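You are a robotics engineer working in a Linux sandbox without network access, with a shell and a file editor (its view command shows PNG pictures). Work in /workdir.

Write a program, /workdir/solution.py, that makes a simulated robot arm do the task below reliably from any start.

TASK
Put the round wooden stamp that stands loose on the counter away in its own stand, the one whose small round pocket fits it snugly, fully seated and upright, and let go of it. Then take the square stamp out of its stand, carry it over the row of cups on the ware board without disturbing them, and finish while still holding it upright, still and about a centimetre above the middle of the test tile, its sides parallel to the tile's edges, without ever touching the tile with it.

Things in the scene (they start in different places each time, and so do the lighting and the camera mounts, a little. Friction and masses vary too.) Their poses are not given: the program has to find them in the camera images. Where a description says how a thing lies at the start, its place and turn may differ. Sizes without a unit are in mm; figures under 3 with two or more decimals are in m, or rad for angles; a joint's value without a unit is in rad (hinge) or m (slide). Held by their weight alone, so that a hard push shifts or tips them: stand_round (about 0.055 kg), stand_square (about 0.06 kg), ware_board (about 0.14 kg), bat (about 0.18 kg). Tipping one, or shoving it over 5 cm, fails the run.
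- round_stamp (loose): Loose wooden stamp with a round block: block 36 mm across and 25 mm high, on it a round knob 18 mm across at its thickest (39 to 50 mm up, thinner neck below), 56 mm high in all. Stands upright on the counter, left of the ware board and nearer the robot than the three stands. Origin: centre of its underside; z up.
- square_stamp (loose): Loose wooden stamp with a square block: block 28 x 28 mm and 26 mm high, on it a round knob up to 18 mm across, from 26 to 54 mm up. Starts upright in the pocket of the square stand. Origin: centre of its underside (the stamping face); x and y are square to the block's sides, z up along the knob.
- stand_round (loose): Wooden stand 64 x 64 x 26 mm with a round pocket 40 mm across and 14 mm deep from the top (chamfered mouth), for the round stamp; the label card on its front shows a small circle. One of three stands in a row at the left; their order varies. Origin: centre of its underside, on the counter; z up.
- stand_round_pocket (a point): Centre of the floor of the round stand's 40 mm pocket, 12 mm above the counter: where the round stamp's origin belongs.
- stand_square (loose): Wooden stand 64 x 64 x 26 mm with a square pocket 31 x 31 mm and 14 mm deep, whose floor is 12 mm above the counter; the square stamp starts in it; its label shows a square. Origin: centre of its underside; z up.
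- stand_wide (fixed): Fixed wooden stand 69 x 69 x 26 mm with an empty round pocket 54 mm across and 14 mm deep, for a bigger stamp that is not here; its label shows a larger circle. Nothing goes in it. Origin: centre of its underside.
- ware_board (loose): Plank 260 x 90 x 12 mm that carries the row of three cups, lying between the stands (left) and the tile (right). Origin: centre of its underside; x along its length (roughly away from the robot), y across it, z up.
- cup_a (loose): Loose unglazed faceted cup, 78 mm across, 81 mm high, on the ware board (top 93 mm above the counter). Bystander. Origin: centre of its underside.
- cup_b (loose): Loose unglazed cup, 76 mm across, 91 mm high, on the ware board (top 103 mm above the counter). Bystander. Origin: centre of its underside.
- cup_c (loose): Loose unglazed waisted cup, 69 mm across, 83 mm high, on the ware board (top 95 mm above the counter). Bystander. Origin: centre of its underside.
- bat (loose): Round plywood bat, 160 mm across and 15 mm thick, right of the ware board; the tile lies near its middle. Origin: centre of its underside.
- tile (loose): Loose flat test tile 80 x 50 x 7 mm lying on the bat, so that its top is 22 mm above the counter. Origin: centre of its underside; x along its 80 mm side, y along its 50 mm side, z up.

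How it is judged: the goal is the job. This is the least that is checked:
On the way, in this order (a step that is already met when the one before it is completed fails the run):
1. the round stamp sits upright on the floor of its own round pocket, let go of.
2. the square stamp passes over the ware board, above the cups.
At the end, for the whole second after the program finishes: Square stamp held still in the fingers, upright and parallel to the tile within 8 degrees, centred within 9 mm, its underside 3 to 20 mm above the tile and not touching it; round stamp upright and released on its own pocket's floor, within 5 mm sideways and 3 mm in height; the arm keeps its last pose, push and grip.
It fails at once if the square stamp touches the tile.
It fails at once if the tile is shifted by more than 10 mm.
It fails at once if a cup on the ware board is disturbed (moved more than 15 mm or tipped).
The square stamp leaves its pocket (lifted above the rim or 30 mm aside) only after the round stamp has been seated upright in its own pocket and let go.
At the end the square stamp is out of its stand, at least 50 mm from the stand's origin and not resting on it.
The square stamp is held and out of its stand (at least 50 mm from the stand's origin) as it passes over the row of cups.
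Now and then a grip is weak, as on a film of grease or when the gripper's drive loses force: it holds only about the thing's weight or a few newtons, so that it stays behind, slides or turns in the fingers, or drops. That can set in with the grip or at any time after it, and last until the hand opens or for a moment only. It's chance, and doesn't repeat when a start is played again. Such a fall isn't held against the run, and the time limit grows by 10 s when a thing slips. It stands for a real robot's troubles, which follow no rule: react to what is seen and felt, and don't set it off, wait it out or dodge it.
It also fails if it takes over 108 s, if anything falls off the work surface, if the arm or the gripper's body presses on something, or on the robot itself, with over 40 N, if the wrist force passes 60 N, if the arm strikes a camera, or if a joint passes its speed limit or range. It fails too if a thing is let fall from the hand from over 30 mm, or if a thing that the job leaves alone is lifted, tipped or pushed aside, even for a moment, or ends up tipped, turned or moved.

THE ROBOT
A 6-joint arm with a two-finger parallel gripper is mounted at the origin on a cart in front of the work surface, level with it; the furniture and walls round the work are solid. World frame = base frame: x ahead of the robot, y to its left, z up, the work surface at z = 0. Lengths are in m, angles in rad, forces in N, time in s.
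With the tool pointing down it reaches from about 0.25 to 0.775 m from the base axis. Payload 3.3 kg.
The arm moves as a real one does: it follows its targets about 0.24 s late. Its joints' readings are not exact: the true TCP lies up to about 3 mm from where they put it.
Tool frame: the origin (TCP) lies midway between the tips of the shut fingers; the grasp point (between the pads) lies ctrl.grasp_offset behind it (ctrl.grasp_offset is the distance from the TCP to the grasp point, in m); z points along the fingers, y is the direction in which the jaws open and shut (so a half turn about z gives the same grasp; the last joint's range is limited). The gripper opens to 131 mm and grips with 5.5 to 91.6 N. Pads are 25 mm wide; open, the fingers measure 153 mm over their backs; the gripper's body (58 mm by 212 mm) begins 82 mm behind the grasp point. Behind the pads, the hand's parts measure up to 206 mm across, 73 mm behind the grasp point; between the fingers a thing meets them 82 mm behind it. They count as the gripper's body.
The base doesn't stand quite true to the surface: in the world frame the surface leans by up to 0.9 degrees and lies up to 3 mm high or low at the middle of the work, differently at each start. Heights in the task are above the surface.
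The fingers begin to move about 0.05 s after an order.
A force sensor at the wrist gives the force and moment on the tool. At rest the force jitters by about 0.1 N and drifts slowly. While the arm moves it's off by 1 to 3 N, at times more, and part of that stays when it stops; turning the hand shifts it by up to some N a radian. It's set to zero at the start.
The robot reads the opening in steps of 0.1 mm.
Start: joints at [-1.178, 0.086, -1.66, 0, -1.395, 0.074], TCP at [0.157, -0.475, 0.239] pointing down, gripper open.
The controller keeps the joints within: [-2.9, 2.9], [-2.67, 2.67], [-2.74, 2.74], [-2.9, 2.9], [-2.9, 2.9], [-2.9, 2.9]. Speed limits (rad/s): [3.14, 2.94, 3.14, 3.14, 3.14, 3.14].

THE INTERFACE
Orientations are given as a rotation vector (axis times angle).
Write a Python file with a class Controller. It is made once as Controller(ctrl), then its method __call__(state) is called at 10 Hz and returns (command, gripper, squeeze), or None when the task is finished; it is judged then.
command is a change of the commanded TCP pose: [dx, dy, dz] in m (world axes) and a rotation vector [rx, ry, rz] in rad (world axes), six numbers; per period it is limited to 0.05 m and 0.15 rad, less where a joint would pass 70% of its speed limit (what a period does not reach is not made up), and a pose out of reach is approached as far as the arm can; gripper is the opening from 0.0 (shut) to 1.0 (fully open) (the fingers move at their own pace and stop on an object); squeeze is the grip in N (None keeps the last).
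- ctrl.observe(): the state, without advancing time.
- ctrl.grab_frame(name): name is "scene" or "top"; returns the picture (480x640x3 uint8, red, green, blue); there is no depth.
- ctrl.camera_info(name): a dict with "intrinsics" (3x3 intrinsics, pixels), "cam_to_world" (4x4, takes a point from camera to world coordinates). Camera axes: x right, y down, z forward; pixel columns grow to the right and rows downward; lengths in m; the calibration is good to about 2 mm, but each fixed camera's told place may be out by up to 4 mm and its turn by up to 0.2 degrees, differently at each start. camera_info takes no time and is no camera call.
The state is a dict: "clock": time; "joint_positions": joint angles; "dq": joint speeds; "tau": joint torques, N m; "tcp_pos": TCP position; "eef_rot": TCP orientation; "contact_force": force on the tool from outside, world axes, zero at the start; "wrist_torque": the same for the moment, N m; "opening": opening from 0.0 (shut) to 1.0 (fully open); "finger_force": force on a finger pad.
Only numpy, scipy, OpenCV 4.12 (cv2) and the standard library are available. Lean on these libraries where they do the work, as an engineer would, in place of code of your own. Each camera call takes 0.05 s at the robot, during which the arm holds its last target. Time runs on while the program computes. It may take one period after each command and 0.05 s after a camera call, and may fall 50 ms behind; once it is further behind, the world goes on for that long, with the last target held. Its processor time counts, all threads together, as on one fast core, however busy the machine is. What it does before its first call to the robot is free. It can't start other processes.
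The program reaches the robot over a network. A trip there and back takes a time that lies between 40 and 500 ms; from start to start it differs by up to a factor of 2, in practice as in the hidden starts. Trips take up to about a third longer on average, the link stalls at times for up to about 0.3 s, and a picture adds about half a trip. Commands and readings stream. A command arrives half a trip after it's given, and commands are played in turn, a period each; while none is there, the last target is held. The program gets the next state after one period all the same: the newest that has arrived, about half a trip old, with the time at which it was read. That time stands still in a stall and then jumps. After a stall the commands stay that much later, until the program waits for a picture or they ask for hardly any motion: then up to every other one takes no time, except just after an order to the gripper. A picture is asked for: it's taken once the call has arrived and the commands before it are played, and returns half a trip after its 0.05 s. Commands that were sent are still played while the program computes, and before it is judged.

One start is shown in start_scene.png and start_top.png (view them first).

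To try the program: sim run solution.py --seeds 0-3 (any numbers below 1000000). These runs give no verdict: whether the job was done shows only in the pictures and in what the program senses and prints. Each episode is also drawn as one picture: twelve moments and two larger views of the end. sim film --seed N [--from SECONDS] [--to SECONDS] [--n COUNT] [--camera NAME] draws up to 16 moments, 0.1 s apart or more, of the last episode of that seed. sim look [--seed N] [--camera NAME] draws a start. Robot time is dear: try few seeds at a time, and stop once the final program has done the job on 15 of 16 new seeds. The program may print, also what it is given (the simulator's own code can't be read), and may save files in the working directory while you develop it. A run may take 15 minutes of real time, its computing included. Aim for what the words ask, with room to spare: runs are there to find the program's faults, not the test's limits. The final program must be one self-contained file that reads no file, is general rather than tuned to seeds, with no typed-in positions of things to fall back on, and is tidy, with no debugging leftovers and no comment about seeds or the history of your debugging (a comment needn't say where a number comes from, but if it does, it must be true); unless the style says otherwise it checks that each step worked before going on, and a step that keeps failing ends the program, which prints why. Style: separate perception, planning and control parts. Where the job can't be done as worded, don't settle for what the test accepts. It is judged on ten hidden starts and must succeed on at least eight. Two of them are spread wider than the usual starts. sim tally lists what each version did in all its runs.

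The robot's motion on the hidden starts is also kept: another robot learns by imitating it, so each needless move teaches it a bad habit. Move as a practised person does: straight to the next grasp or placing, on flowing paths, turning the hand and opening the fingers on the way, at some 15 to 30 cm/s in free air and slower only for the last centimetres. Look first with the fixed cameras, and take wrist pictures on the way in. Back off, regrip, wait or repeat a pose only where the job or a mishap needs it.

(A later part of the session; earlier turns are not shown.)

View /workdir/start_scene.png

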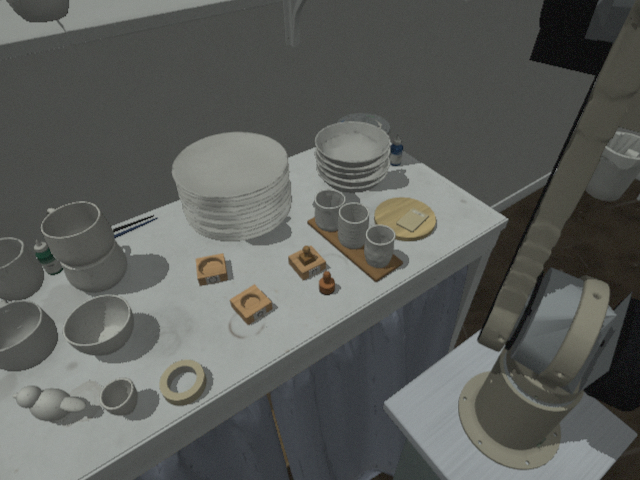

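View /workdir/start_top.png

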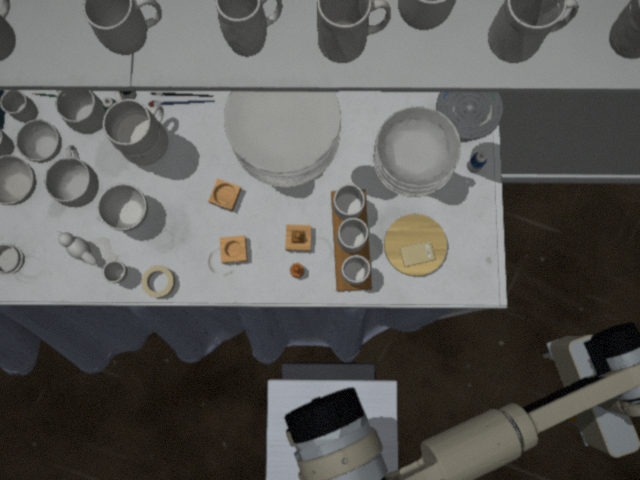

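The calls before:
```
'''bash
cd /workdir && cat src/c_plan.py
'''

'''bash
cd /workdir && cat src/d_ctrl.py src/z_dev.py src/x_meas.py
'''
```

```text
# ----------------------------------------------------------------------------
# Planning: room for the hand
# ----------------------------------------------------------------------------

WARES_BEHIND = 0.17         # height allowed for the stacks behind the work
WARES_BESIDE = 0.08         # and for the bowls to its left


def obstacles(scene, without):
    """The job's things as upright cylinders: rows of x, y, radius, top."""
    sizes = {"round_stamp": (0.018, 0.056), "square_stamp": (0.020, 0.054),
             "bat": (0.080, BAT_TOP), "tile": (0.047, TILE_TOP - BAT_TOP),
             **dict.fromkeys(STANDS, (0.045, STAND_TOP))}
    rows = [[*body.pos[:2], sizes[name][0], body.pos[2] + sizes[name][1]]
            for name, body in scene.things.items() if name != without]
    for along in np.linspace(-0.09, 0.09, 7):
        centre = scene.board.point([along, 0, 0])
        rows.append([*centre[:2], 0.050, scene.counter(centre) + CUP_TOP + 0.006])
    return np.array(rows)


def plate_stack(scene):
    """The stack of plates, with a margin, in the same form; empty if none was seen."""
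    if scene.stack is None:
        return np.empty((0, 4))
    return np.array([[*scene.stack[:2], scene.stack[2] + 0.010, WARES_BEHIND]])


def work_edges(scene):
    """The x and the y beyond which other wares may stand, judged from the job's own things."""
    return ((scene.board.pos[0] + scene["bat"].pos[0]) / 2 + 0.11,
            max(scene[stand].pos[1] for stand in STANDS) + 0.03)


def finger_points(opening):
    return np.array([[x, side * y, z] for x in (-0.0125, 0.0125) for side in (-1, 1)
                     for y in (opening / 2, opening / 2 + 0.009) for z in (0.0, 0.03, 0.06)])


# Points on the gripper's housing and on the wrist, in the hand's frame.
HOUSING_POINTS = np.vstack([np.mgrid[-0.029:0.029:2j, -0.106:0.106:9j, 0.086:0.165:3j]
                            .reshape(3, -1).T,
                            circle(0.045, 0.21, 10), circle(0.05, 0.26, 10), circle(0.10, 0.31, 10)])


def depth_in(blocks, points):
    """How deep the deepest of the points lies in the blocks; 0 if all are outside."""
    sideways = blocks[:, 2] - np.linalg.norm(points[:, None, :2] - blocks[:, :2], axis=2)
    return np.minimum(sideways, blocks[:, 3] - points[:, 2:]).max(initial=0.0)


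def intrusion(scene, name, hand, opening):
    """How deep a hand pose reaches into the job's things, the plates, and unknown ground."""
    points = hand.point(np.vstack([finger_points(opening), HOUSING_POINTS]))
    blocks = obstacles(scene, name)
    blocks = blocks[np.linalg.norm(blocks[:, :2] - hand.pos[:2], axis=1) > 0.03]
    far, left = work_edges(scene)
    behind = np.minimum(points[:, 0] - far, WARES_BEHIND - points[:, 2])
    beside = np.minimum(points[:, 1] - left, WARES_BESIDE - points[:, 2])
    return np.array([depth_in(blocks, points), depth_in(plate_stack(scene), points),
                     max(behind.max(), beside.max(), 0.0)])


def within_wrist_range(hand):
    """Whether a hand pose keeps the wrist clear of its limits and of lying straight."""
    outward = heading(hand.pos)
    return (abs(wrap(hand.yaw - outward, 2 * np.pi)) < 2.0 and
            hand.axis @ turn(outward).apply([1, 0, 0]) > -0.3)


# ----------------------------------------------------------------------------
# Planning: grasps and placings
# ----------------------------------------------------------------------------

# The fingertips' height on an upright stamp, and the width gripped: the round stamp
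# is held by its knob, the square one by the top of its block, which squares it to the jaws.
UPRIGHT_GRIP = {"round_stamp": (0.0335, 0.018), "square_stamp": (0.0165, 0.028)}


@dataclass
class Grasp:
    hand: Body
    width: float        # of the part that is gripped
    crosswise: bool     # whether the stamp must first be stood up and gripped anew

    @property
    def opening(self):
        return self.width + (0.020 if self.crosswise else 0.026)


def seating_yaw(scene):
    """The hand's yaw at the round pocket: broadside to the scene camera, room allowing."""
    tips = scene.seated("round_stamp").point(UPRIGHT_GRIP["round_stamp"][0] * UP)
    broadside = heading(tips - scene.cameras["scene"].pos)

    def cost(yaw):
        depths = intrusion(scene, "round_stamp", Body([], tips, turn(yaw)), 0.040)
        return depths @ [300, 300, 5] + abs(yaw - broadside)

    return min(broadside + np.linspace(-1.0, 1.0, 21), key=cost)


def presenting_yaw(scene, current):
    """The hand's yaw at the tile: square to it, and so that the camera sees between the fingers."""
    tile = scene["tile"]
    broadside = heading(tile.pos - scene.cameras["scene"].pos)
    preferred = broadside + np.clip(current - broadside, -0.15, 0.15)
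    return preferred + wrap(tile.yaw - preferred, np.pi / 2)


def plan_grasp(scene, name, preferred_yaw):
    """The best of the ways to grip a stamp as it stands or lies."""
    stamp = scene[name]
    if name == "square_stamp":
        jaws = sorted(stamp.rot.apply([[1, 0, 0], [0, 1, 0]]), key=lambda jaw: abs(jaw[2]))
        jaws = jaws[:1 if stamp.tilt else 2]
    elif stamp.tilt:
        jaws = [np.cross(UP, stamp.axis)]
    else:
        jaws = [turn(preferred_yaw + yaw).apply([0, 1, 0]) for yaw in np.arange(10) * np.pi / 10]

    options = []
    for yaw in [heading(side * jaw) - np.pi / 2 for jaw in jaws for side in (1, -1)]:
        along = turn(-yaw).apply(stamp.axis)
        lean = np.arctan2(along[0], along[2])
        for pitch in set(np.sign(lean) * np.minimum(abs(lean), [0.6, 0.45, 0.3, 0.15, 0.0])):
            rot = pitched(yaw, pitch)
            if abs(lean - pitch) < 0.05:
                height, width = UPRIGHT_GRIP[name]
                grasp = Grasp(Body([], stamp.point(height * UP), rot), width, False)
            else:
                tips = stamp.point(0.018 * UP) - rot.apply(0.004 * UP)
                tips[2] = max(tips[2], scene.support(tips) + 0.004 + 0.0125 * abs(np.sin(pitch)))
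                grasp = Grasp(Body([], tips, rot), BLOCK_WIDTH[name], True)
            if within_wrist_range(grasp.hand):
                depths = intrusion(scene, name, grasp.hand, grasp.opening)
                cost = (depths @ [300, 300, 5] + 3 * abs(lean - pitch)
                        + abs(wrap(yaw - preferred_yaw, 2 * np.pi)) / 3)
                options.append((cost, depths, grasp))
    _, depths, grasp = min(options, key=lambda option: option[0])
    if depths[0] > 0.012 or depths[1] > 0.030:
        raise Failure(f"the {name} lies where the hand cannot get at it")
    return grasp


def plan_set_down(scene, name, hand, held):
    """A hand pose that stands the held stamp on a free piece of the counter nearby.

    A stamp held crosswise is left a little short of upright, and rocks onto its base.
    """
    lean = np.arctan2(held.axis[0], held.axis[2])
    pitch = -np.sign(lean) * max(abs(lean) - 0.3, 0.0)
    edge = BLOCK_WIDTH[name] / 2 * abs(np.sin(lean + pitch))
    blocks = obstacles(scene, name)
    far, left = work_edges(scene)
    spots = np.mgrid[far - 0.185:far - 0.04:0.012, scene["bat"].pos[1]:left - 0.02:0.012]
    spots = spots.reshape(2, -1).T
    room = (np.linalg.norm(spots[:, None] - blocks[:, :2], axis=2) - blocks[:, 2]).min(axis=1)
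    costs = 4 * np.linalg.norm(spots - hand.pos[:2], axis=1) - 20 * np.minimum(room, 0.040)
    ranked = [i for i in np.argsort(costs) if room[i] > 0.025]
    options = []
    for i in ranked[:10] + ranked[10::12]:
        base = np.r_[spots[i], scene.counter(spots[i]) + edge]
        for swing in np.arange(-5, 7) * np.pi / 6 if pitch else (0, -0.5, 0.5, -1, 1):
            rot = pitched(hand.yaw + swing, pitch)
            pose = Body([], base - rot.apply(held.pos), rot)
            if within_wrist_range(pose):
                depth = intrusion(scene, name, pose, 0.056).sum()
                options.append((costs[i] + 300 * depth + 0.1 * abs(swing), depth, pose))
    _, depth, pose = min(options, key=lambda option: option[0], default=(0, np.inf, None))
    if depth > 0.005:
        raise Failure(f"there is no room to stand the {name}")
    return pose


# ----------------------------------------------------------------------------
# Planning: paths
# ----------------------------------------------------------------------------

PERIOD = 0.1
SPEED = 0.28
ACCELERATION = 0.6
TURN_RATE = 1.1
CLEARANCE = 0.016
HAND_RADIUS = 0.036         # of the fingers, part open, with a stamp between them


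def arc_lengths(points):
    return np.r_[0, np.cumsum(np.linalg.norm(np.diff(points, axis=0), axis=1))]


def respaced(points, spacing=0.001):
    along = arc_lengths(points)
    even = np.linspace(0, along[-1], max(int(along[-1] / spacing), 10))
    return np.column_stack([np.interp(even, along, column) for column in points.T])


def rounded(corners, radius=0.10):
    """Closely spaced points along a chain of straight lines with its corners cut."""
    corners = np.array(corners)
    corners = corners[np.r_[True, np.linalg.norm(np.diff(corners, axis=0), axis=1) > 1e-5]]
    u = np.linspace(0, 1, 40)[:, None]
    pieces = [corners[:1]]
    for i in range(1, len(corners) - 1):
        ends = []
        for j in (i - 1, i + 1):
            leg = corners[j] - corners[i]
            share = 1.0 if j in (0, len(corners) - 1) else 0.5
            ends.append(corners[i] + leg * min(share, radius / np.linalg.norm(leg)))
        pieces.append((1 - u) ** 2 * ends[0] + 2 * u * (1 - u) * corners[i] + u ** 2 * ends[1])
    return respaced(np.vstack(pieces + [corners[-1:]]))


class Path:
    """Evenly spaced points between two hand poses, turning smoothly between two steady ends.

    Yaw and pitch change separately, so that the last joint never goes round past its stop.
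    """

    def __init__(self, points, start, goal, steady=(0.0, 0.0)):
        self.points, self.along = points, arc_lengths(points)
        self.angles = np.array([start.yaw, start.pitch])
        self.swing = np.array([goal.yaw, goal.pitch]) - self.angles
        span = max(self.along[-1] - sum(steady), 1e-6)
        share = np.clip((self.along - steady[0]) / span, 0, 1)
        self.turned = share ** 2 * (3 - 2 * share)

    def rot(self, turned):
        return pitched(*(self.angles + self.swing * turned))

    def poses(self, slow=(0.0, 0.0), creep=0.05):
        """One pose a period; below the speed `creep` for the lengths `slow` at the two ends."""
        along, spacing = self.along, self.along[1]
        if along[-1] < 1e-4:
            return [(self.points[-1], self.rot(1.0))]
        bend = np.linalg.norm(np.gradient(np.gradient(self.points, axis=0), axis=0), axis=1)
        twist = np.gradient(self.turned) * np.linalg.norm(self.swing * [1, 1.6])
        speed = np.minimum(spacing * np.sqrt(2 * ACCELERATION / (bend + 1e-12)),
                           spacing * TURN_RATE / (twist + 1e-12))
        ends = (along < slow[0]) | (along > along[-1] - slow[1])
        speed = np.minimum(speed, np.where(ends, creep, SPEED))
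        speed[[0, -1]] = 0
        gain = 2 * ACCELERATION * along
        squared = np.minimum(np.minimum.accumulate(speed ** 2 - gain) + gain,
                             np.minimum.accumulate((speed ** 2 + gain)[::-1])[::-1] - gain)
        speed = np.sqrt(np.maximum(squared, 0))
        times = np.r_[0, np.cumsum(2 * spacing / (speed[1:] + speed[:-1]))]

        ticks = np.linspace(0, times[-1], int(np.ceil(times[-1] / PERIOD)) + 1)[1:]
        positions = np.column_stack([np.interp(ticks, times, column) for column in self.points.T])
        return list(zip(positions, map(self.rot, np.interp(ticks, times, self.turned))))


def board_crossing(board, start, goal):
    """Where to pass over the cups between two points, as a list; empty if they are on one side."""
    a, b = board.rot.inv().apply([start - board.pos, goal - board.pos])
    if a[1] * b[1] > 0 or abs(a[1]) < 0.03:
        return []
    along = a[0] + (b[0] - a[0]) * a[1] / (a[1] - b[1])
    return [board.point([np.clip(along, -0.07, 0.07), 0, 0])]


def arch(scene, name, start, goal, rise, drop, hang):
    """The lowest flowing path between two hand poses that clears everything but `name`.

    It leaves straight up for `rise` and arrives straight down for `drop`.  A load
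    reaching `hang` below the fingertips is taken over the cups, never round them.
    """
    blocks = obstacles(scene, name)
    tall = np.vstack([blocks, plate_stack(scene)])
    via = board_crossing(scene.board, start.pos, goal.pos) if hang else []
    first, last = start.pos + rise * UP, goal.pos + drop * UP
    distance = np.linalg.norm((goal.pos - start.pos)[:2])
    lowest = max(last[2] + min(0.1 * distance, 0.06), first[2] + 0.005 if rise else 0.0)
    for top in np.arange(lowest + 0.003, 0.32, 0.006):
        over = ([start.pos] if top > first[2] else []) + via + [goal.pos]
        middle = rounded([first] + [np.r_[point[:2], top] for point in over] + [last])
        path = Path(respaced(np.vstack([start.pos, middle, goal.pos])), start, goal, (rise, drop))
        points = path.points
        between = np.flatnonzero(np.minimum(*(np.linalg.norm(points[:, :2] - end.pos[:2], axis=1)
                                              for end in (start, goal))) > 0.012)
        if depth_in(blocks + [0, 0, HAND_RADIUS, CLEARANCE + hang], points[between]):
            continue
        if not any(depth_in(tall, points[i] + path.rot(path.turned[i]).apply(HOUSING_POINTS))
                   for i in between[::15]):
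            return path
    raise Failure("there is no clear path")
```

```text
# ----------------------------------------------------------------------------
# Control: the arm
# ----------------------------------------------------------------------------

FULL_OPENING = 0.131
TOOL_DOWN = Rotation.from_rotvec([np.pi, 0, 0])
BUMP_FORCE = 28.0
WEAK_GRIP = 4.0             # below this finger force a stamp is not carried on


class Mishap(Exception):
    """A step went wrong in a way that another try may put right."""


class WeakGrip(Mishap):
    """The stamp is still between the fingers, but they have lost their force."""


class Arm:
    """Plays motions as generators of commands, and watches the grip meanwhile.

    Orientations are those of the hand's frame: z up along the fingers, y along the jaws.
    """

    def __init__(self, state):
        self.state = state
        self.pos, self.rot = self.measured_pos, self.measured_rot
        self.width = self.opening
        self.squeeze = 20.0
        self.held_width = None      # the opening to watch, while something is held
        self.least_force = 0.0      # the finger force to watch, likewise

    @property
    def measured_pos(self):
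        return np.array(self.state["tcp_pos"])

    @property
    def measured_rot(self):
        return Rotation.from_rotvec(self.state["eef_rot"]) * TOOL_DOWN.inv()

    @property
    def opening(self):
        return self.state["opening"] * FULL_OPENING

    @property
    def finger_force(self):
        return self.state["finger_force"]

    @property
    def push(self):
        return self.state["contact_force"][2]

    def step(self, pos, rot):
        command = np.r_[pos - self.pos, (rot * self.rot.inv()).as_rotvec()]
        self.pos, self.rot = pos, rot
        yield command, min(self.width / FULL_OPENING, 1.0), self.squeeze
        self.check_grip()

    def watch_grip(self, least_force):
        self.held_width, self.least_force = self.opening, least_force

    def check_grip(self):
        if self.held_width is None:
            return
        if abs(self.opening - self.held_width) > 0.004:
            self.held_width = None
            raise Mishap("the stamp slipped in the fingers")
        if self.finger_force < self.least_force:
            self.held_width = None
            raise WeakGrip(f"the grip went weak ({self.finger_force:.1f} N)")

    def pause(self, periods):
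        for _ in range(periods):
            yield from self.step(self.pos, self.rot)

    def follow(self, poses, guarded=True):
        """Play poses.  On a bump, go back to where it was felt."""
        limit = max(BUMP_FORCE, np.linalg.norm(self.state["contact_force"]) + 15)
        for pos, rot in poses:
            yield from self.step(pos, rot)
            if guarded and np.linalg.norm(self.state["contact_force"]) > limit:
                yield from self.give_way()
                raise Mishap("the hand bumped into something")

    def give_way(self):
        felt = self.measured_pos
        while (distance := np.linalg.norm(felt - self.pos)) > 1e-6:
            yield from self.step(self.pos + (felt - self.pos) * min(0.04 / distance, 1), self.rot)

    def arrive(self, tolerance=0.002):
        """Wait until the readings show the arm at its target; says whether they did."""
        for _ in range(20):
            if (np.linalg.norm(self.measured_pos - self.pos) < tolerance and
                    (self.measured_rot * self.rot.inv()).magnitude() < 0.02):
                return True
            yield from self.pause(1)
        self.pos, self.rot = self.measured_pos, self.measured_rot
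        return False

    def press_down(self, poses, limit):
        """Follow a slow descent to its end, or until something pushes back with `limit`."""
        unloaded = self.push
        for pos, rot in poses + [poses[-1]] * 15:
            yield from self.step(pos, rot)
            short = self.measured_pos[2] - poses[-1][0][2]
            if self.push - unloaded > (limit if short > 0.006 else 2.5):
                yield from self.give_way()
                return
            if short < 0.0015:
                return

    def grip(self, squeeze):
        """Shut the fingers; says whether they came to rest with the force asked for."""
        start = self.width
        self.width, self.squeeze = 0.0, squeeze
        firm = still = 0
        for _ in range(25):
            before, clock = self.opening, self.state["clock"]
            yield from self.pause(1)
            if self.state["clock"] > clock and self.opening < start - 0.004:
                still = still + 1 if abs(self.opening - before) < 0.0005 else 0
                firm = firm + 1 if self.finger_force > 0.85 * squeeze else 0
            if (firm >= 2 and still >= 1) or still >= 4:
                break
        return firm >= 2

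    def fingers_rest(self):
        """Wait until the fingers have stopped moving."""
        for _ in range(10):
            before = self.opening
            yield from self.pause(2)
            if abs(self.opening - before) < 0.0005:
                break

    def release(self, width):
        self.held_width, self.width = None, width
        yield from self.pause(3)


# ----------------------------------------------------------------------------
# Control: the job
# ----------------------------------------------------------------------------

SQUEEZE = {"round_stamp": 16.0, "square_stamp": 20.0}
GENTLE_SQUEEZE = 10.0       # lets a stamp slide in the fingers if it touches down early
TRIES = 8
HOVER = 0.012               # the square stamp's final height above the tile


class Controller:
    def __init__(self, ctrl):
        self.ctrl = ctrl
        self.arm = None
        self.scene = None
        self.lookout = None         # a hand pose that leaves both cameras a clear view
        self.bias = np.zeros(3)     # a point as the cameras place it, less where the arm does
        self.held = None            # the stamp in the hand's frame
        self.may_have_slid = False  # whether its height in the fingers is in doubt
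        self.gripped_at = None      # the commanded pose at the last grip
        self.job = self.run()

    def __call__(self, state):
        if self.arm is None:
            self.arm = Arm(state)
        self.arm.state = state
        try:
            return next(self.job, None)
        except Failure as failure:
            print(f"Stopped: {failure}.")
            return None

    def run(self):
        cameras = {name: Camera.from_info(self.ctrl.camera_info(name)) for name in CAMERAS}
        self.scene = Scene({name: self.ctrl.grab_frame(name) for name in CAMERAS}, cameras)
        self.lookout = self.hand()
        yield from self.persist("round_stamp", self.seat_round)
        yield from self.persist("square_stamp", self.present_square)
        print("Done: the round stamp is seated and the square stamp is held above the tile.")

    def persist(self, name, deliver):
        """Take a stamp and deliver it, recovering from mishaps a few times."""
        last = None
        for _ in range(TRIES):
            try:
                if last:
                    yield from self.recover(name, last)
                if self.held is None:
                    yield from self.take(name)
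                yield from deliver()
                return
            except Mishap as mishap:
                print(f"{self.arm.state['clock']:.1f} s, {name}: {mishap}.")
                last = mishap
        raise Failure(f"the {name} could not be handled in {TRIES} tries")

    # Looking and moving, in the cameras' frame.

    def look(self, camera="scene", shade=0.5):
        picture = self.ctrl.grab_frame(camera)
        self.arm.state = self.ctrl.observe()
        self.arm.check_grip()
        return self.scene.view(picture, camera, shade)

    def hand(self):
        return Body([], self.arm.measured_pos + self.bias, self.arm.measured_rot)

    def carried(self):
        """The held stamp where the arm's readings put it."""
        hand = self.hand()
        return Body(self.held.shape, hand.point(self.held.pos), hand.rot * self.held.rot)

    def hand_for(self, origin, rot):
        """The hand pose that brings the held stamp's origin to a point."""
        return Body([], origin - rot.apply(self.held.pos), rot)

    def in_arm_frame(self, poses):
        return [(pos - self.bias, rot) for pos, rot in poses]

    def commanded(self):
        return Body([], self.arm.pos + self.bias, self.arm.rot)

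    def travel(self, name, goal, rise, drop, slow_end=0.0):
        """Move in an arch to a hand pose; `name` is the stamp in hand or to be gripped."""
        hang = 0.0
        if self.held is not None:
            hang = 0.030 if self.held.tilt else -self.held.pos[2]
        path = arch(self.scene, name, self.commanded(), goal, rise, drop, hang)
        slow = (min(rise, 0.012), slow_end)
        yield from self.arm.follow(self.in_arm_frame(path.poses(slow)))

    def line(self, goal, speed, slow_end=np.inf, via=()):
        """Poses straight to a hand pose, keeping below `speed` for the last `slow_end`."""
        start = self.commanded()
        path = Path(rounded([start.pos, *via, goal.pos], 0.002), start, goal)
        return self.in_arm_frame(path.poses((0.0, slow_end), speed))

    def lift_needed(self):
        """How far the held stamp must rise before it may move sideways."""
        origin = self.commanded().point(self.held.pos)
        return max(self.scene.rim(origin) + 0.012 - origin[2], 0.0)

    def check_held(self, name, level_share):
        """Look at the held stamp and correct where it and the hand are taken to be.

        The picture cannot tell further away from higher up: `level_share` of such an
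        offset, up to 3.5 mm, counts as distance and the rest as height.
        """
        yield from self.arm.pause(3)
        view = self.look()
        scene, hand, expected, opening = self.scene, self.hand(), self.carried(), self.arm.opening
        slides = np.arange(-0.010 if self.may_have_slid else 0.0, 0.012, 0.005)
        stamp, fingers, clarity = scene.sight(view, name, expected, hand, opening, slides)
        if name == "square_stamp" and scene.has_turned(view, name, stamp, fingers, opening):
            raise Mishap("the stamp has turned in the fingers")
        stamp.pos = view.camera.at_height(view.camera.project(stamp.pos), expected.pos[2])
        across, along = view.camera.across(expected.pos)
        further = (stamp.pos - expected.pos) @ along
        self.note('held',seen=(stamp,fingers),clarity=clarity,along=further*1e3,across=(stamp.pos-expected.pos)@across*1e3,fingers=(fingers.pos-hand.pos)@across*1e3,h=self.held.pos*1e3)
        too_high = further > (0.015 if self.may_have_slid else 0.009)
        if clarity < 1.15 or too_high or np.linalg.norm(fingers.pos - hand.pos) > 0.012:
            raise Mishap("the stamp does not show in the fingers as it should")
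        self.bias = self.bias + fingers.pos - hand.pos
        sight = expected.pos - view.camera.pos
        level = 0.0 if self.may_have_slid else np.clip(level_share * further, -0.0035, 0.0035)
        origin = stamp.pos - sight * (further - level) / (sight @ along)
        self.held.pos = hand.rot.inv().apply(origin - fingers.pos)

    # The steps.

    def take(self, name):
        """Grip a stamp upright, standing it up first if it has fallen over."""
        yaw = seating_yaw(self.scene)
        grasp = plan_grasp(self.scene, name, yaw)
        yield from self.pick(name, grasp)
        if grasp.crosswise:
            yield from self.set_down(name, 0.06)
            yield from self.find(name)
            grasp = plan_grasp(self.scene, name, yaw)
            if grasp.crosswise:
                raise Mishap("the stamp did not stay standing")
            yield from self.pick(name, grasp)

    def pick(self, name, grasp):
        arm, stamp, start = self.arm, self.scene[name], self.commanded()
        arm.width = grasp.opening
        turning = (grasp.hand.rot * start.rot.inv()).magnitude()
        if np.linalg.norm((start.pos - grasp.hand.pos)[:2]) < 0.008 and turning < 0.2:
            yield from arm.follow(self.line(grasp.hand, 0.05, 0.008))
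        else:
            rise = max(self.scene.support(start.pos) + 0.062 - start.pos[2], 0.0)
            drop = 0.080 if grasp.crosswise else stamp.pos[2] + 0.060 - grasp.hand.pos[2]
            yield from self.travel(name, grasp.hand, rise, drop, 0.008)
        yield from arm.pause(2)
        for _ in range(4):
            firm = yield from arm.grip(SQUEEZE[name])
            self.note('grip',firm=firm,w=arm.opening*1e3,f=arm.finger_force,F=arm.state['contact_force'],err=(self.hand().pos-grasp.hand.pos)*1e3)
            if abs(arm.opening - grasp.width) > 0.004:
                yield from arm.release(grasp.opening)
                raise Mishap("the fingers missed their place on the stamp")
            if firm:
                break
            print(f"{arm.state['clock']:.1f} s, {name}: weak grip, gripping again.")
            yield from self.reopen(grasp.opening)
        else:
            raise Mishap("the grip stays weak")
        hand = self.hand()
        origin = hand.rot.inv().apply(stamp.pos - hand.pos) * [1, 0, 1]
        rot = hand.rot.inv() * stamp.rot if grasp.crosswise else Rotation.identity()
        self.held = Body(SHAPES[name], origin, rot)
        self.gripped_at, self.may_have_slid = self.commanded(), False
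        arm.watch_grip(WEAK_GRIP)

    def reopen(self, width):
        yield from self.arm.release(width)
        for _ in range(12):
            if self.arm.opening > width - 0.003:
                break
            yield from self.arm.pause(1)

    def seat_round(self):
        arm, scene, name = self.arm, self.scene, "round_stamp"
        rot = turn(seating_yaw(scene))

        def above_floor(height):
            return self.hand_for(scene.seated(name).pos + height * UP, rot)

        def above_rim():
            # A little beyond the pocket: drawing in on the way down keeps the elbow turning
            # one way, and the hand strays by some 2 mm whenever that joint reverses.
            hand = above_floor(SUNK + 0.011)
            return replace(hand, pos=hand.pos + turn(heading(hand.pos)).apply([0.002, 0, 0]))

        yield from self.travel(name, above_rim(), self.lift_needed(), 0.006)
        arm.watch_grip(0.0)
        arm.squeeze = GENTLE_SQUEEZE
        for _ in range(2):
            yield from self.check_held(name, 0.75)
            descent = self.line(above_floor(-0.0005), 0.017, via=[above_floor(SUNK + 0.004).pos])
            yield from arm.press_down(descent, 14.0)
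            height = self.carried().pos[2] - scene.seated(name).pos[2]
            self.note('pressed',height=height*1e3,F=arm.state['contact_force'])
            if height < 0.007:
                break
            print(f"{arm.state['clock']:.1f} s, {name}: caught on the rim.")
            self.may_have_slid = True
            yield from arm.follow(self.line(above_rim(), 0.05), guarded=False)
        else:
            raise Mishap("the stamp does not enter its pocket")

        self.held = None
        scene.things[name] = scene.seated(name)
        yield from arm.release(0.040)
        view = self.look()
        scene.refit_stand(view, "stand_round", scene[name])
        stamp, _, clarity = scene.sight(view, name, scene.seated(name), self.hand(), arm.opening,
                                        (-0.014, -0.007, 0.0))
        miss = np.linalg.norm(stamp.pos - scene.seated(name).pos)
        self.note('seated',guess=scene.seated(name),seen=(stamp,scene['stand_round']),clarity=clarity,miss=(stamp.pos - scene.seated(name).pos)*1e3,moved=(scene.seated(name).pos-scene[name].pos)*1e3)
        if miss > 0.005 or clarity < 1.08:
            raise Mishap("the stamp is not seated")
        scene.things[name] = scene.seated(name)

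    def present_square(self):
        arm, scene, name = self.arm, self.scene, "square_stamp"
        top = scene["tile"].pos + (TILE_TOP - BAT_TOP) * UP
        rot = turn(presenting_yaw(scene, self.commanded().yaw))
        yield from self.travel(name, self.hand_for(top + 0.055 * UP, rot), self.lift_needed(), 0.005)
        yield from self.check_held(name, 0.4)
        yield from arm.follow(self.line(self.hand_for(top + HOVER * UP, rot), 0.04, 0.012))
        if not (yield from arm.arrive()):
            raise Mishap("the arm did not reach its place above the tile")
        if arm.opening > BLOCK_WIDTH[name] + 0.0005:
            raise Mishap("the stamp sits askew in the fingers")

    # Recovery.

    def recover(self, name, mishap):
        """After a mishap: carry on if that is safe, else put the stamp down and locate it."""
        arm = self.arm
        arm.held_width = None
        weak = isinstance(mishap, WeakGrip)
        if self.held is not None:
            if weak and np.linalg.norm(self.commanded().pos - self.gripped_at.pos) < 0.016:
                self.held = None
                yield from arm.follow(self.line(self.gripped_at, 0.05))
                yield from arm.pause(2)
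                yield from self.reopen(arm.opening + 0.026)
                return
            if weak and name == "round_stamp" and not self.held.tilt:
                self.held.pos[2] -= 0.006
                self.may_have_slid = True
                arm.watch_grip(0.0)
                return
            if not weak:
                yield from arm.arrive(0.004)
                yield from arm.fingers_rest()
            if arm.opening > 0.008 and arm.finger_force > 0.1:
                arm.watch_grip(0.0)
                if name == "square_stamp" and arm.opening < 0.022:
                    self.held = Body(SHAPES[name], -0.034 * UP)     # caught by its knob
                yield from self.set_down(name, self.lift_needed())
            self.held = None
        yield from self.find(name)

    def set_down(self, name, rise):
        """Stand the held stamp on the counter, feeling for it, and let go."""
        arm = self.arm
        goal = plan_set_down(self.scene, name, self.hand(), self.held)
        early, drop = (0.005, 0.06) if goal.tilt else (0.016, 0.005)
        yield from self.travel(name, replace(goal, pos=goal.pos + early * UP), rise, drop, 0.005)
        arm.watch_grip(0.0)
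        arm.squeeze = GENTLE_SQUEEZE
        yield from arm.pause(3)
        yield from arm.press_down(self.line(replace(goal, pos=goal.pos - 0.002 * UP), 0.018), 3.0)
        base = self.carried().pos
        self.scene.things[name] = Body(SHAPES[name], np.r_[base[:2], self.scene.counter(base)],
                                       turn(goal.yaw))
        self.held = None
        yield from arm.release(arm.opening + 0.026)

    def find(self, name):
        """Check that the stamp is where it was left; failing that, make room and search."""
        arm, scene, start = self.arm, self.scene, self.commanded()
        height = max(start.pos[2], scene.support(start.pos) + 0.085)
        above = Body([], np.r_[start.pos[:2], height], start.rot)
        yield from arm.follow(self.line(above, SPEED), guarded=False)
        arm.width = UPRIGHT_GRIP[name][1] + 0.026
        if start.tilt:
            yaw = seating_yaw(scene)
            if name == "square_stamp":
                yaw += wrap(start.yaw - yaw, np.pi / 2)
            yield from arm.follow(self.line(Body([], above.pos + 0.02 * UP, turn(yaw)), SPEED))
        if not scene[name].tilt:
            yield from arm.arrive(0.003)
            if scene.confirm(self.look(), name, self.hand(), arm.opening):
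                return
        yield from self.travel(name, self.lookout, 0.005, 0.0)
        yield from arm.arrive(0.003)
        scene.search([self.look(camera, 0.25) for camera in CAMERAS], name)


import pickle
np.set_printoptions(precision=2,suppress=True,linewidth=200)
_Base=Controller
class Spy:
    def __init__(s,c,o): s.c,s.o=c,o
    def __getattr__(s,k): return getattr(s.c,k)
    def grab_frame(s,n):
        p=s.c.grab_frame(n); a=s.o.arm
        s.o.pics.append(dict(name=n,pic=p,state=s.c.observe(),bias=s.o.bias.copy())); return p
class Controller(_Base):
    def __init__(s,c):
        s.pics=[];s.log=[];s.notes=[]
        super().__init__(Spy(c,s))
    def note(s,k,**kw):
        kw.pop('guess',None)
        if 'seen' in kw: kw['seen']=[([(q.points,q.normal,q.window) for q in b.shape],b.pos,b.rot.as_rotvec()) for b in kw['seen']]
        s.notes.append((k,len(s.pics)-1,kw)); print('%.1f'%s.arm.state['clock'],k,{a:np.round(np.asarray(b,float),2).tolist() for a,b in kw.items() if a not in('guess','seen')})
    def __call__(s,st):
        r=None
        try: r=super().__call__(st)
        finally:
            s.log.append((st,s.arm.pos.copy(),s.arm.width))
            f=st['finger_force']
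            if s.held is not None and f<.8*s.arm.squeeze and not getattr(s,'weak',0): s.weak=1; print('%.1f WEAK'%st['clock'],f)
            if r is None or len(s.log)%10==0:
                info={n:s.ctrl.camera_info(n) for n in CAMERAS}
                k='%.4f'%info['top']['cam_to_world'][0,3]
                if len(s.log)==10: print('key',k)
                pickle.dump(dict(log=s.log,pics=s.pics,notes=s.notes,info=info),open(f'/workdir/data/r{k}.pkl','wb'))
        return r


_Job=Controller
class Controller(_Job):
    """Development only: measures the final pose by setting the stamp on the bat."""
    def run(self):
        yield from super().run()
        arm,sc=self.arm,self.scene; tile=sc['tile']
        yield from arm.pause(8)
        z0=arm.measured_pos.copy()
        side=np.sign(tile.rot.inv().apply(sc['bat'].pos-tile.pos)[1])
        off=tile.rot.apply([0,side*.050,0]); c=self.commanded(); arm.held_width=None
        yield from arm.follow(self.line(replace(c,pos=c.pos+off),.1))
        yield from arm.follow(self.line(replace(c,pos=c.pos+off-.010*UP),.03))
        yield from arm.pause(8); f0=arm.push
        for i in range(60):
            yield from arm.step(arm.pos-.0004*UP,arm.rot)
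            if arm.push-f0>2: break
        z1=arm.measured_pos.copy(); yield from arm.give_way(); self.held=None
        yield from arm.release(.05); yield from arm.pause(4)
        yield from self.travel('square_stamp',self.lookout,.05,0); yield from arm.pause(4)
        V=[self.look(n,.25) for n in CAMERAS]
        g=Body(SHAPES['square_stamp'],tile.pos+off,c.rot)
        b,_=fit(g,SLIDE_AND_TURN,[(v,lambda p:[sc['bat'],tile,p]) for v in V],(2,2,1,1,0,0,0))
        print('MEASURED gap %.1f'%((z0[2]-z1[2]+sc.plane[:2]@off[:2]-.007)*1e3),'xy',(b.pos-tile.pos-(z1-z0))[:2]*1e3,'yaw %.1f'%np.degrees(wrap(b.yaw-tile.yaw,np.pi/2)))
        sc.refit_stand(V[1],'stand_round',sc['round_stamp']); was=sc['stand_square'].pos.copy(); sc.refit_stand(V[0],'stand_square'); print('square stand moved',(sc['stand_square'].pos-was)*1e3)
```

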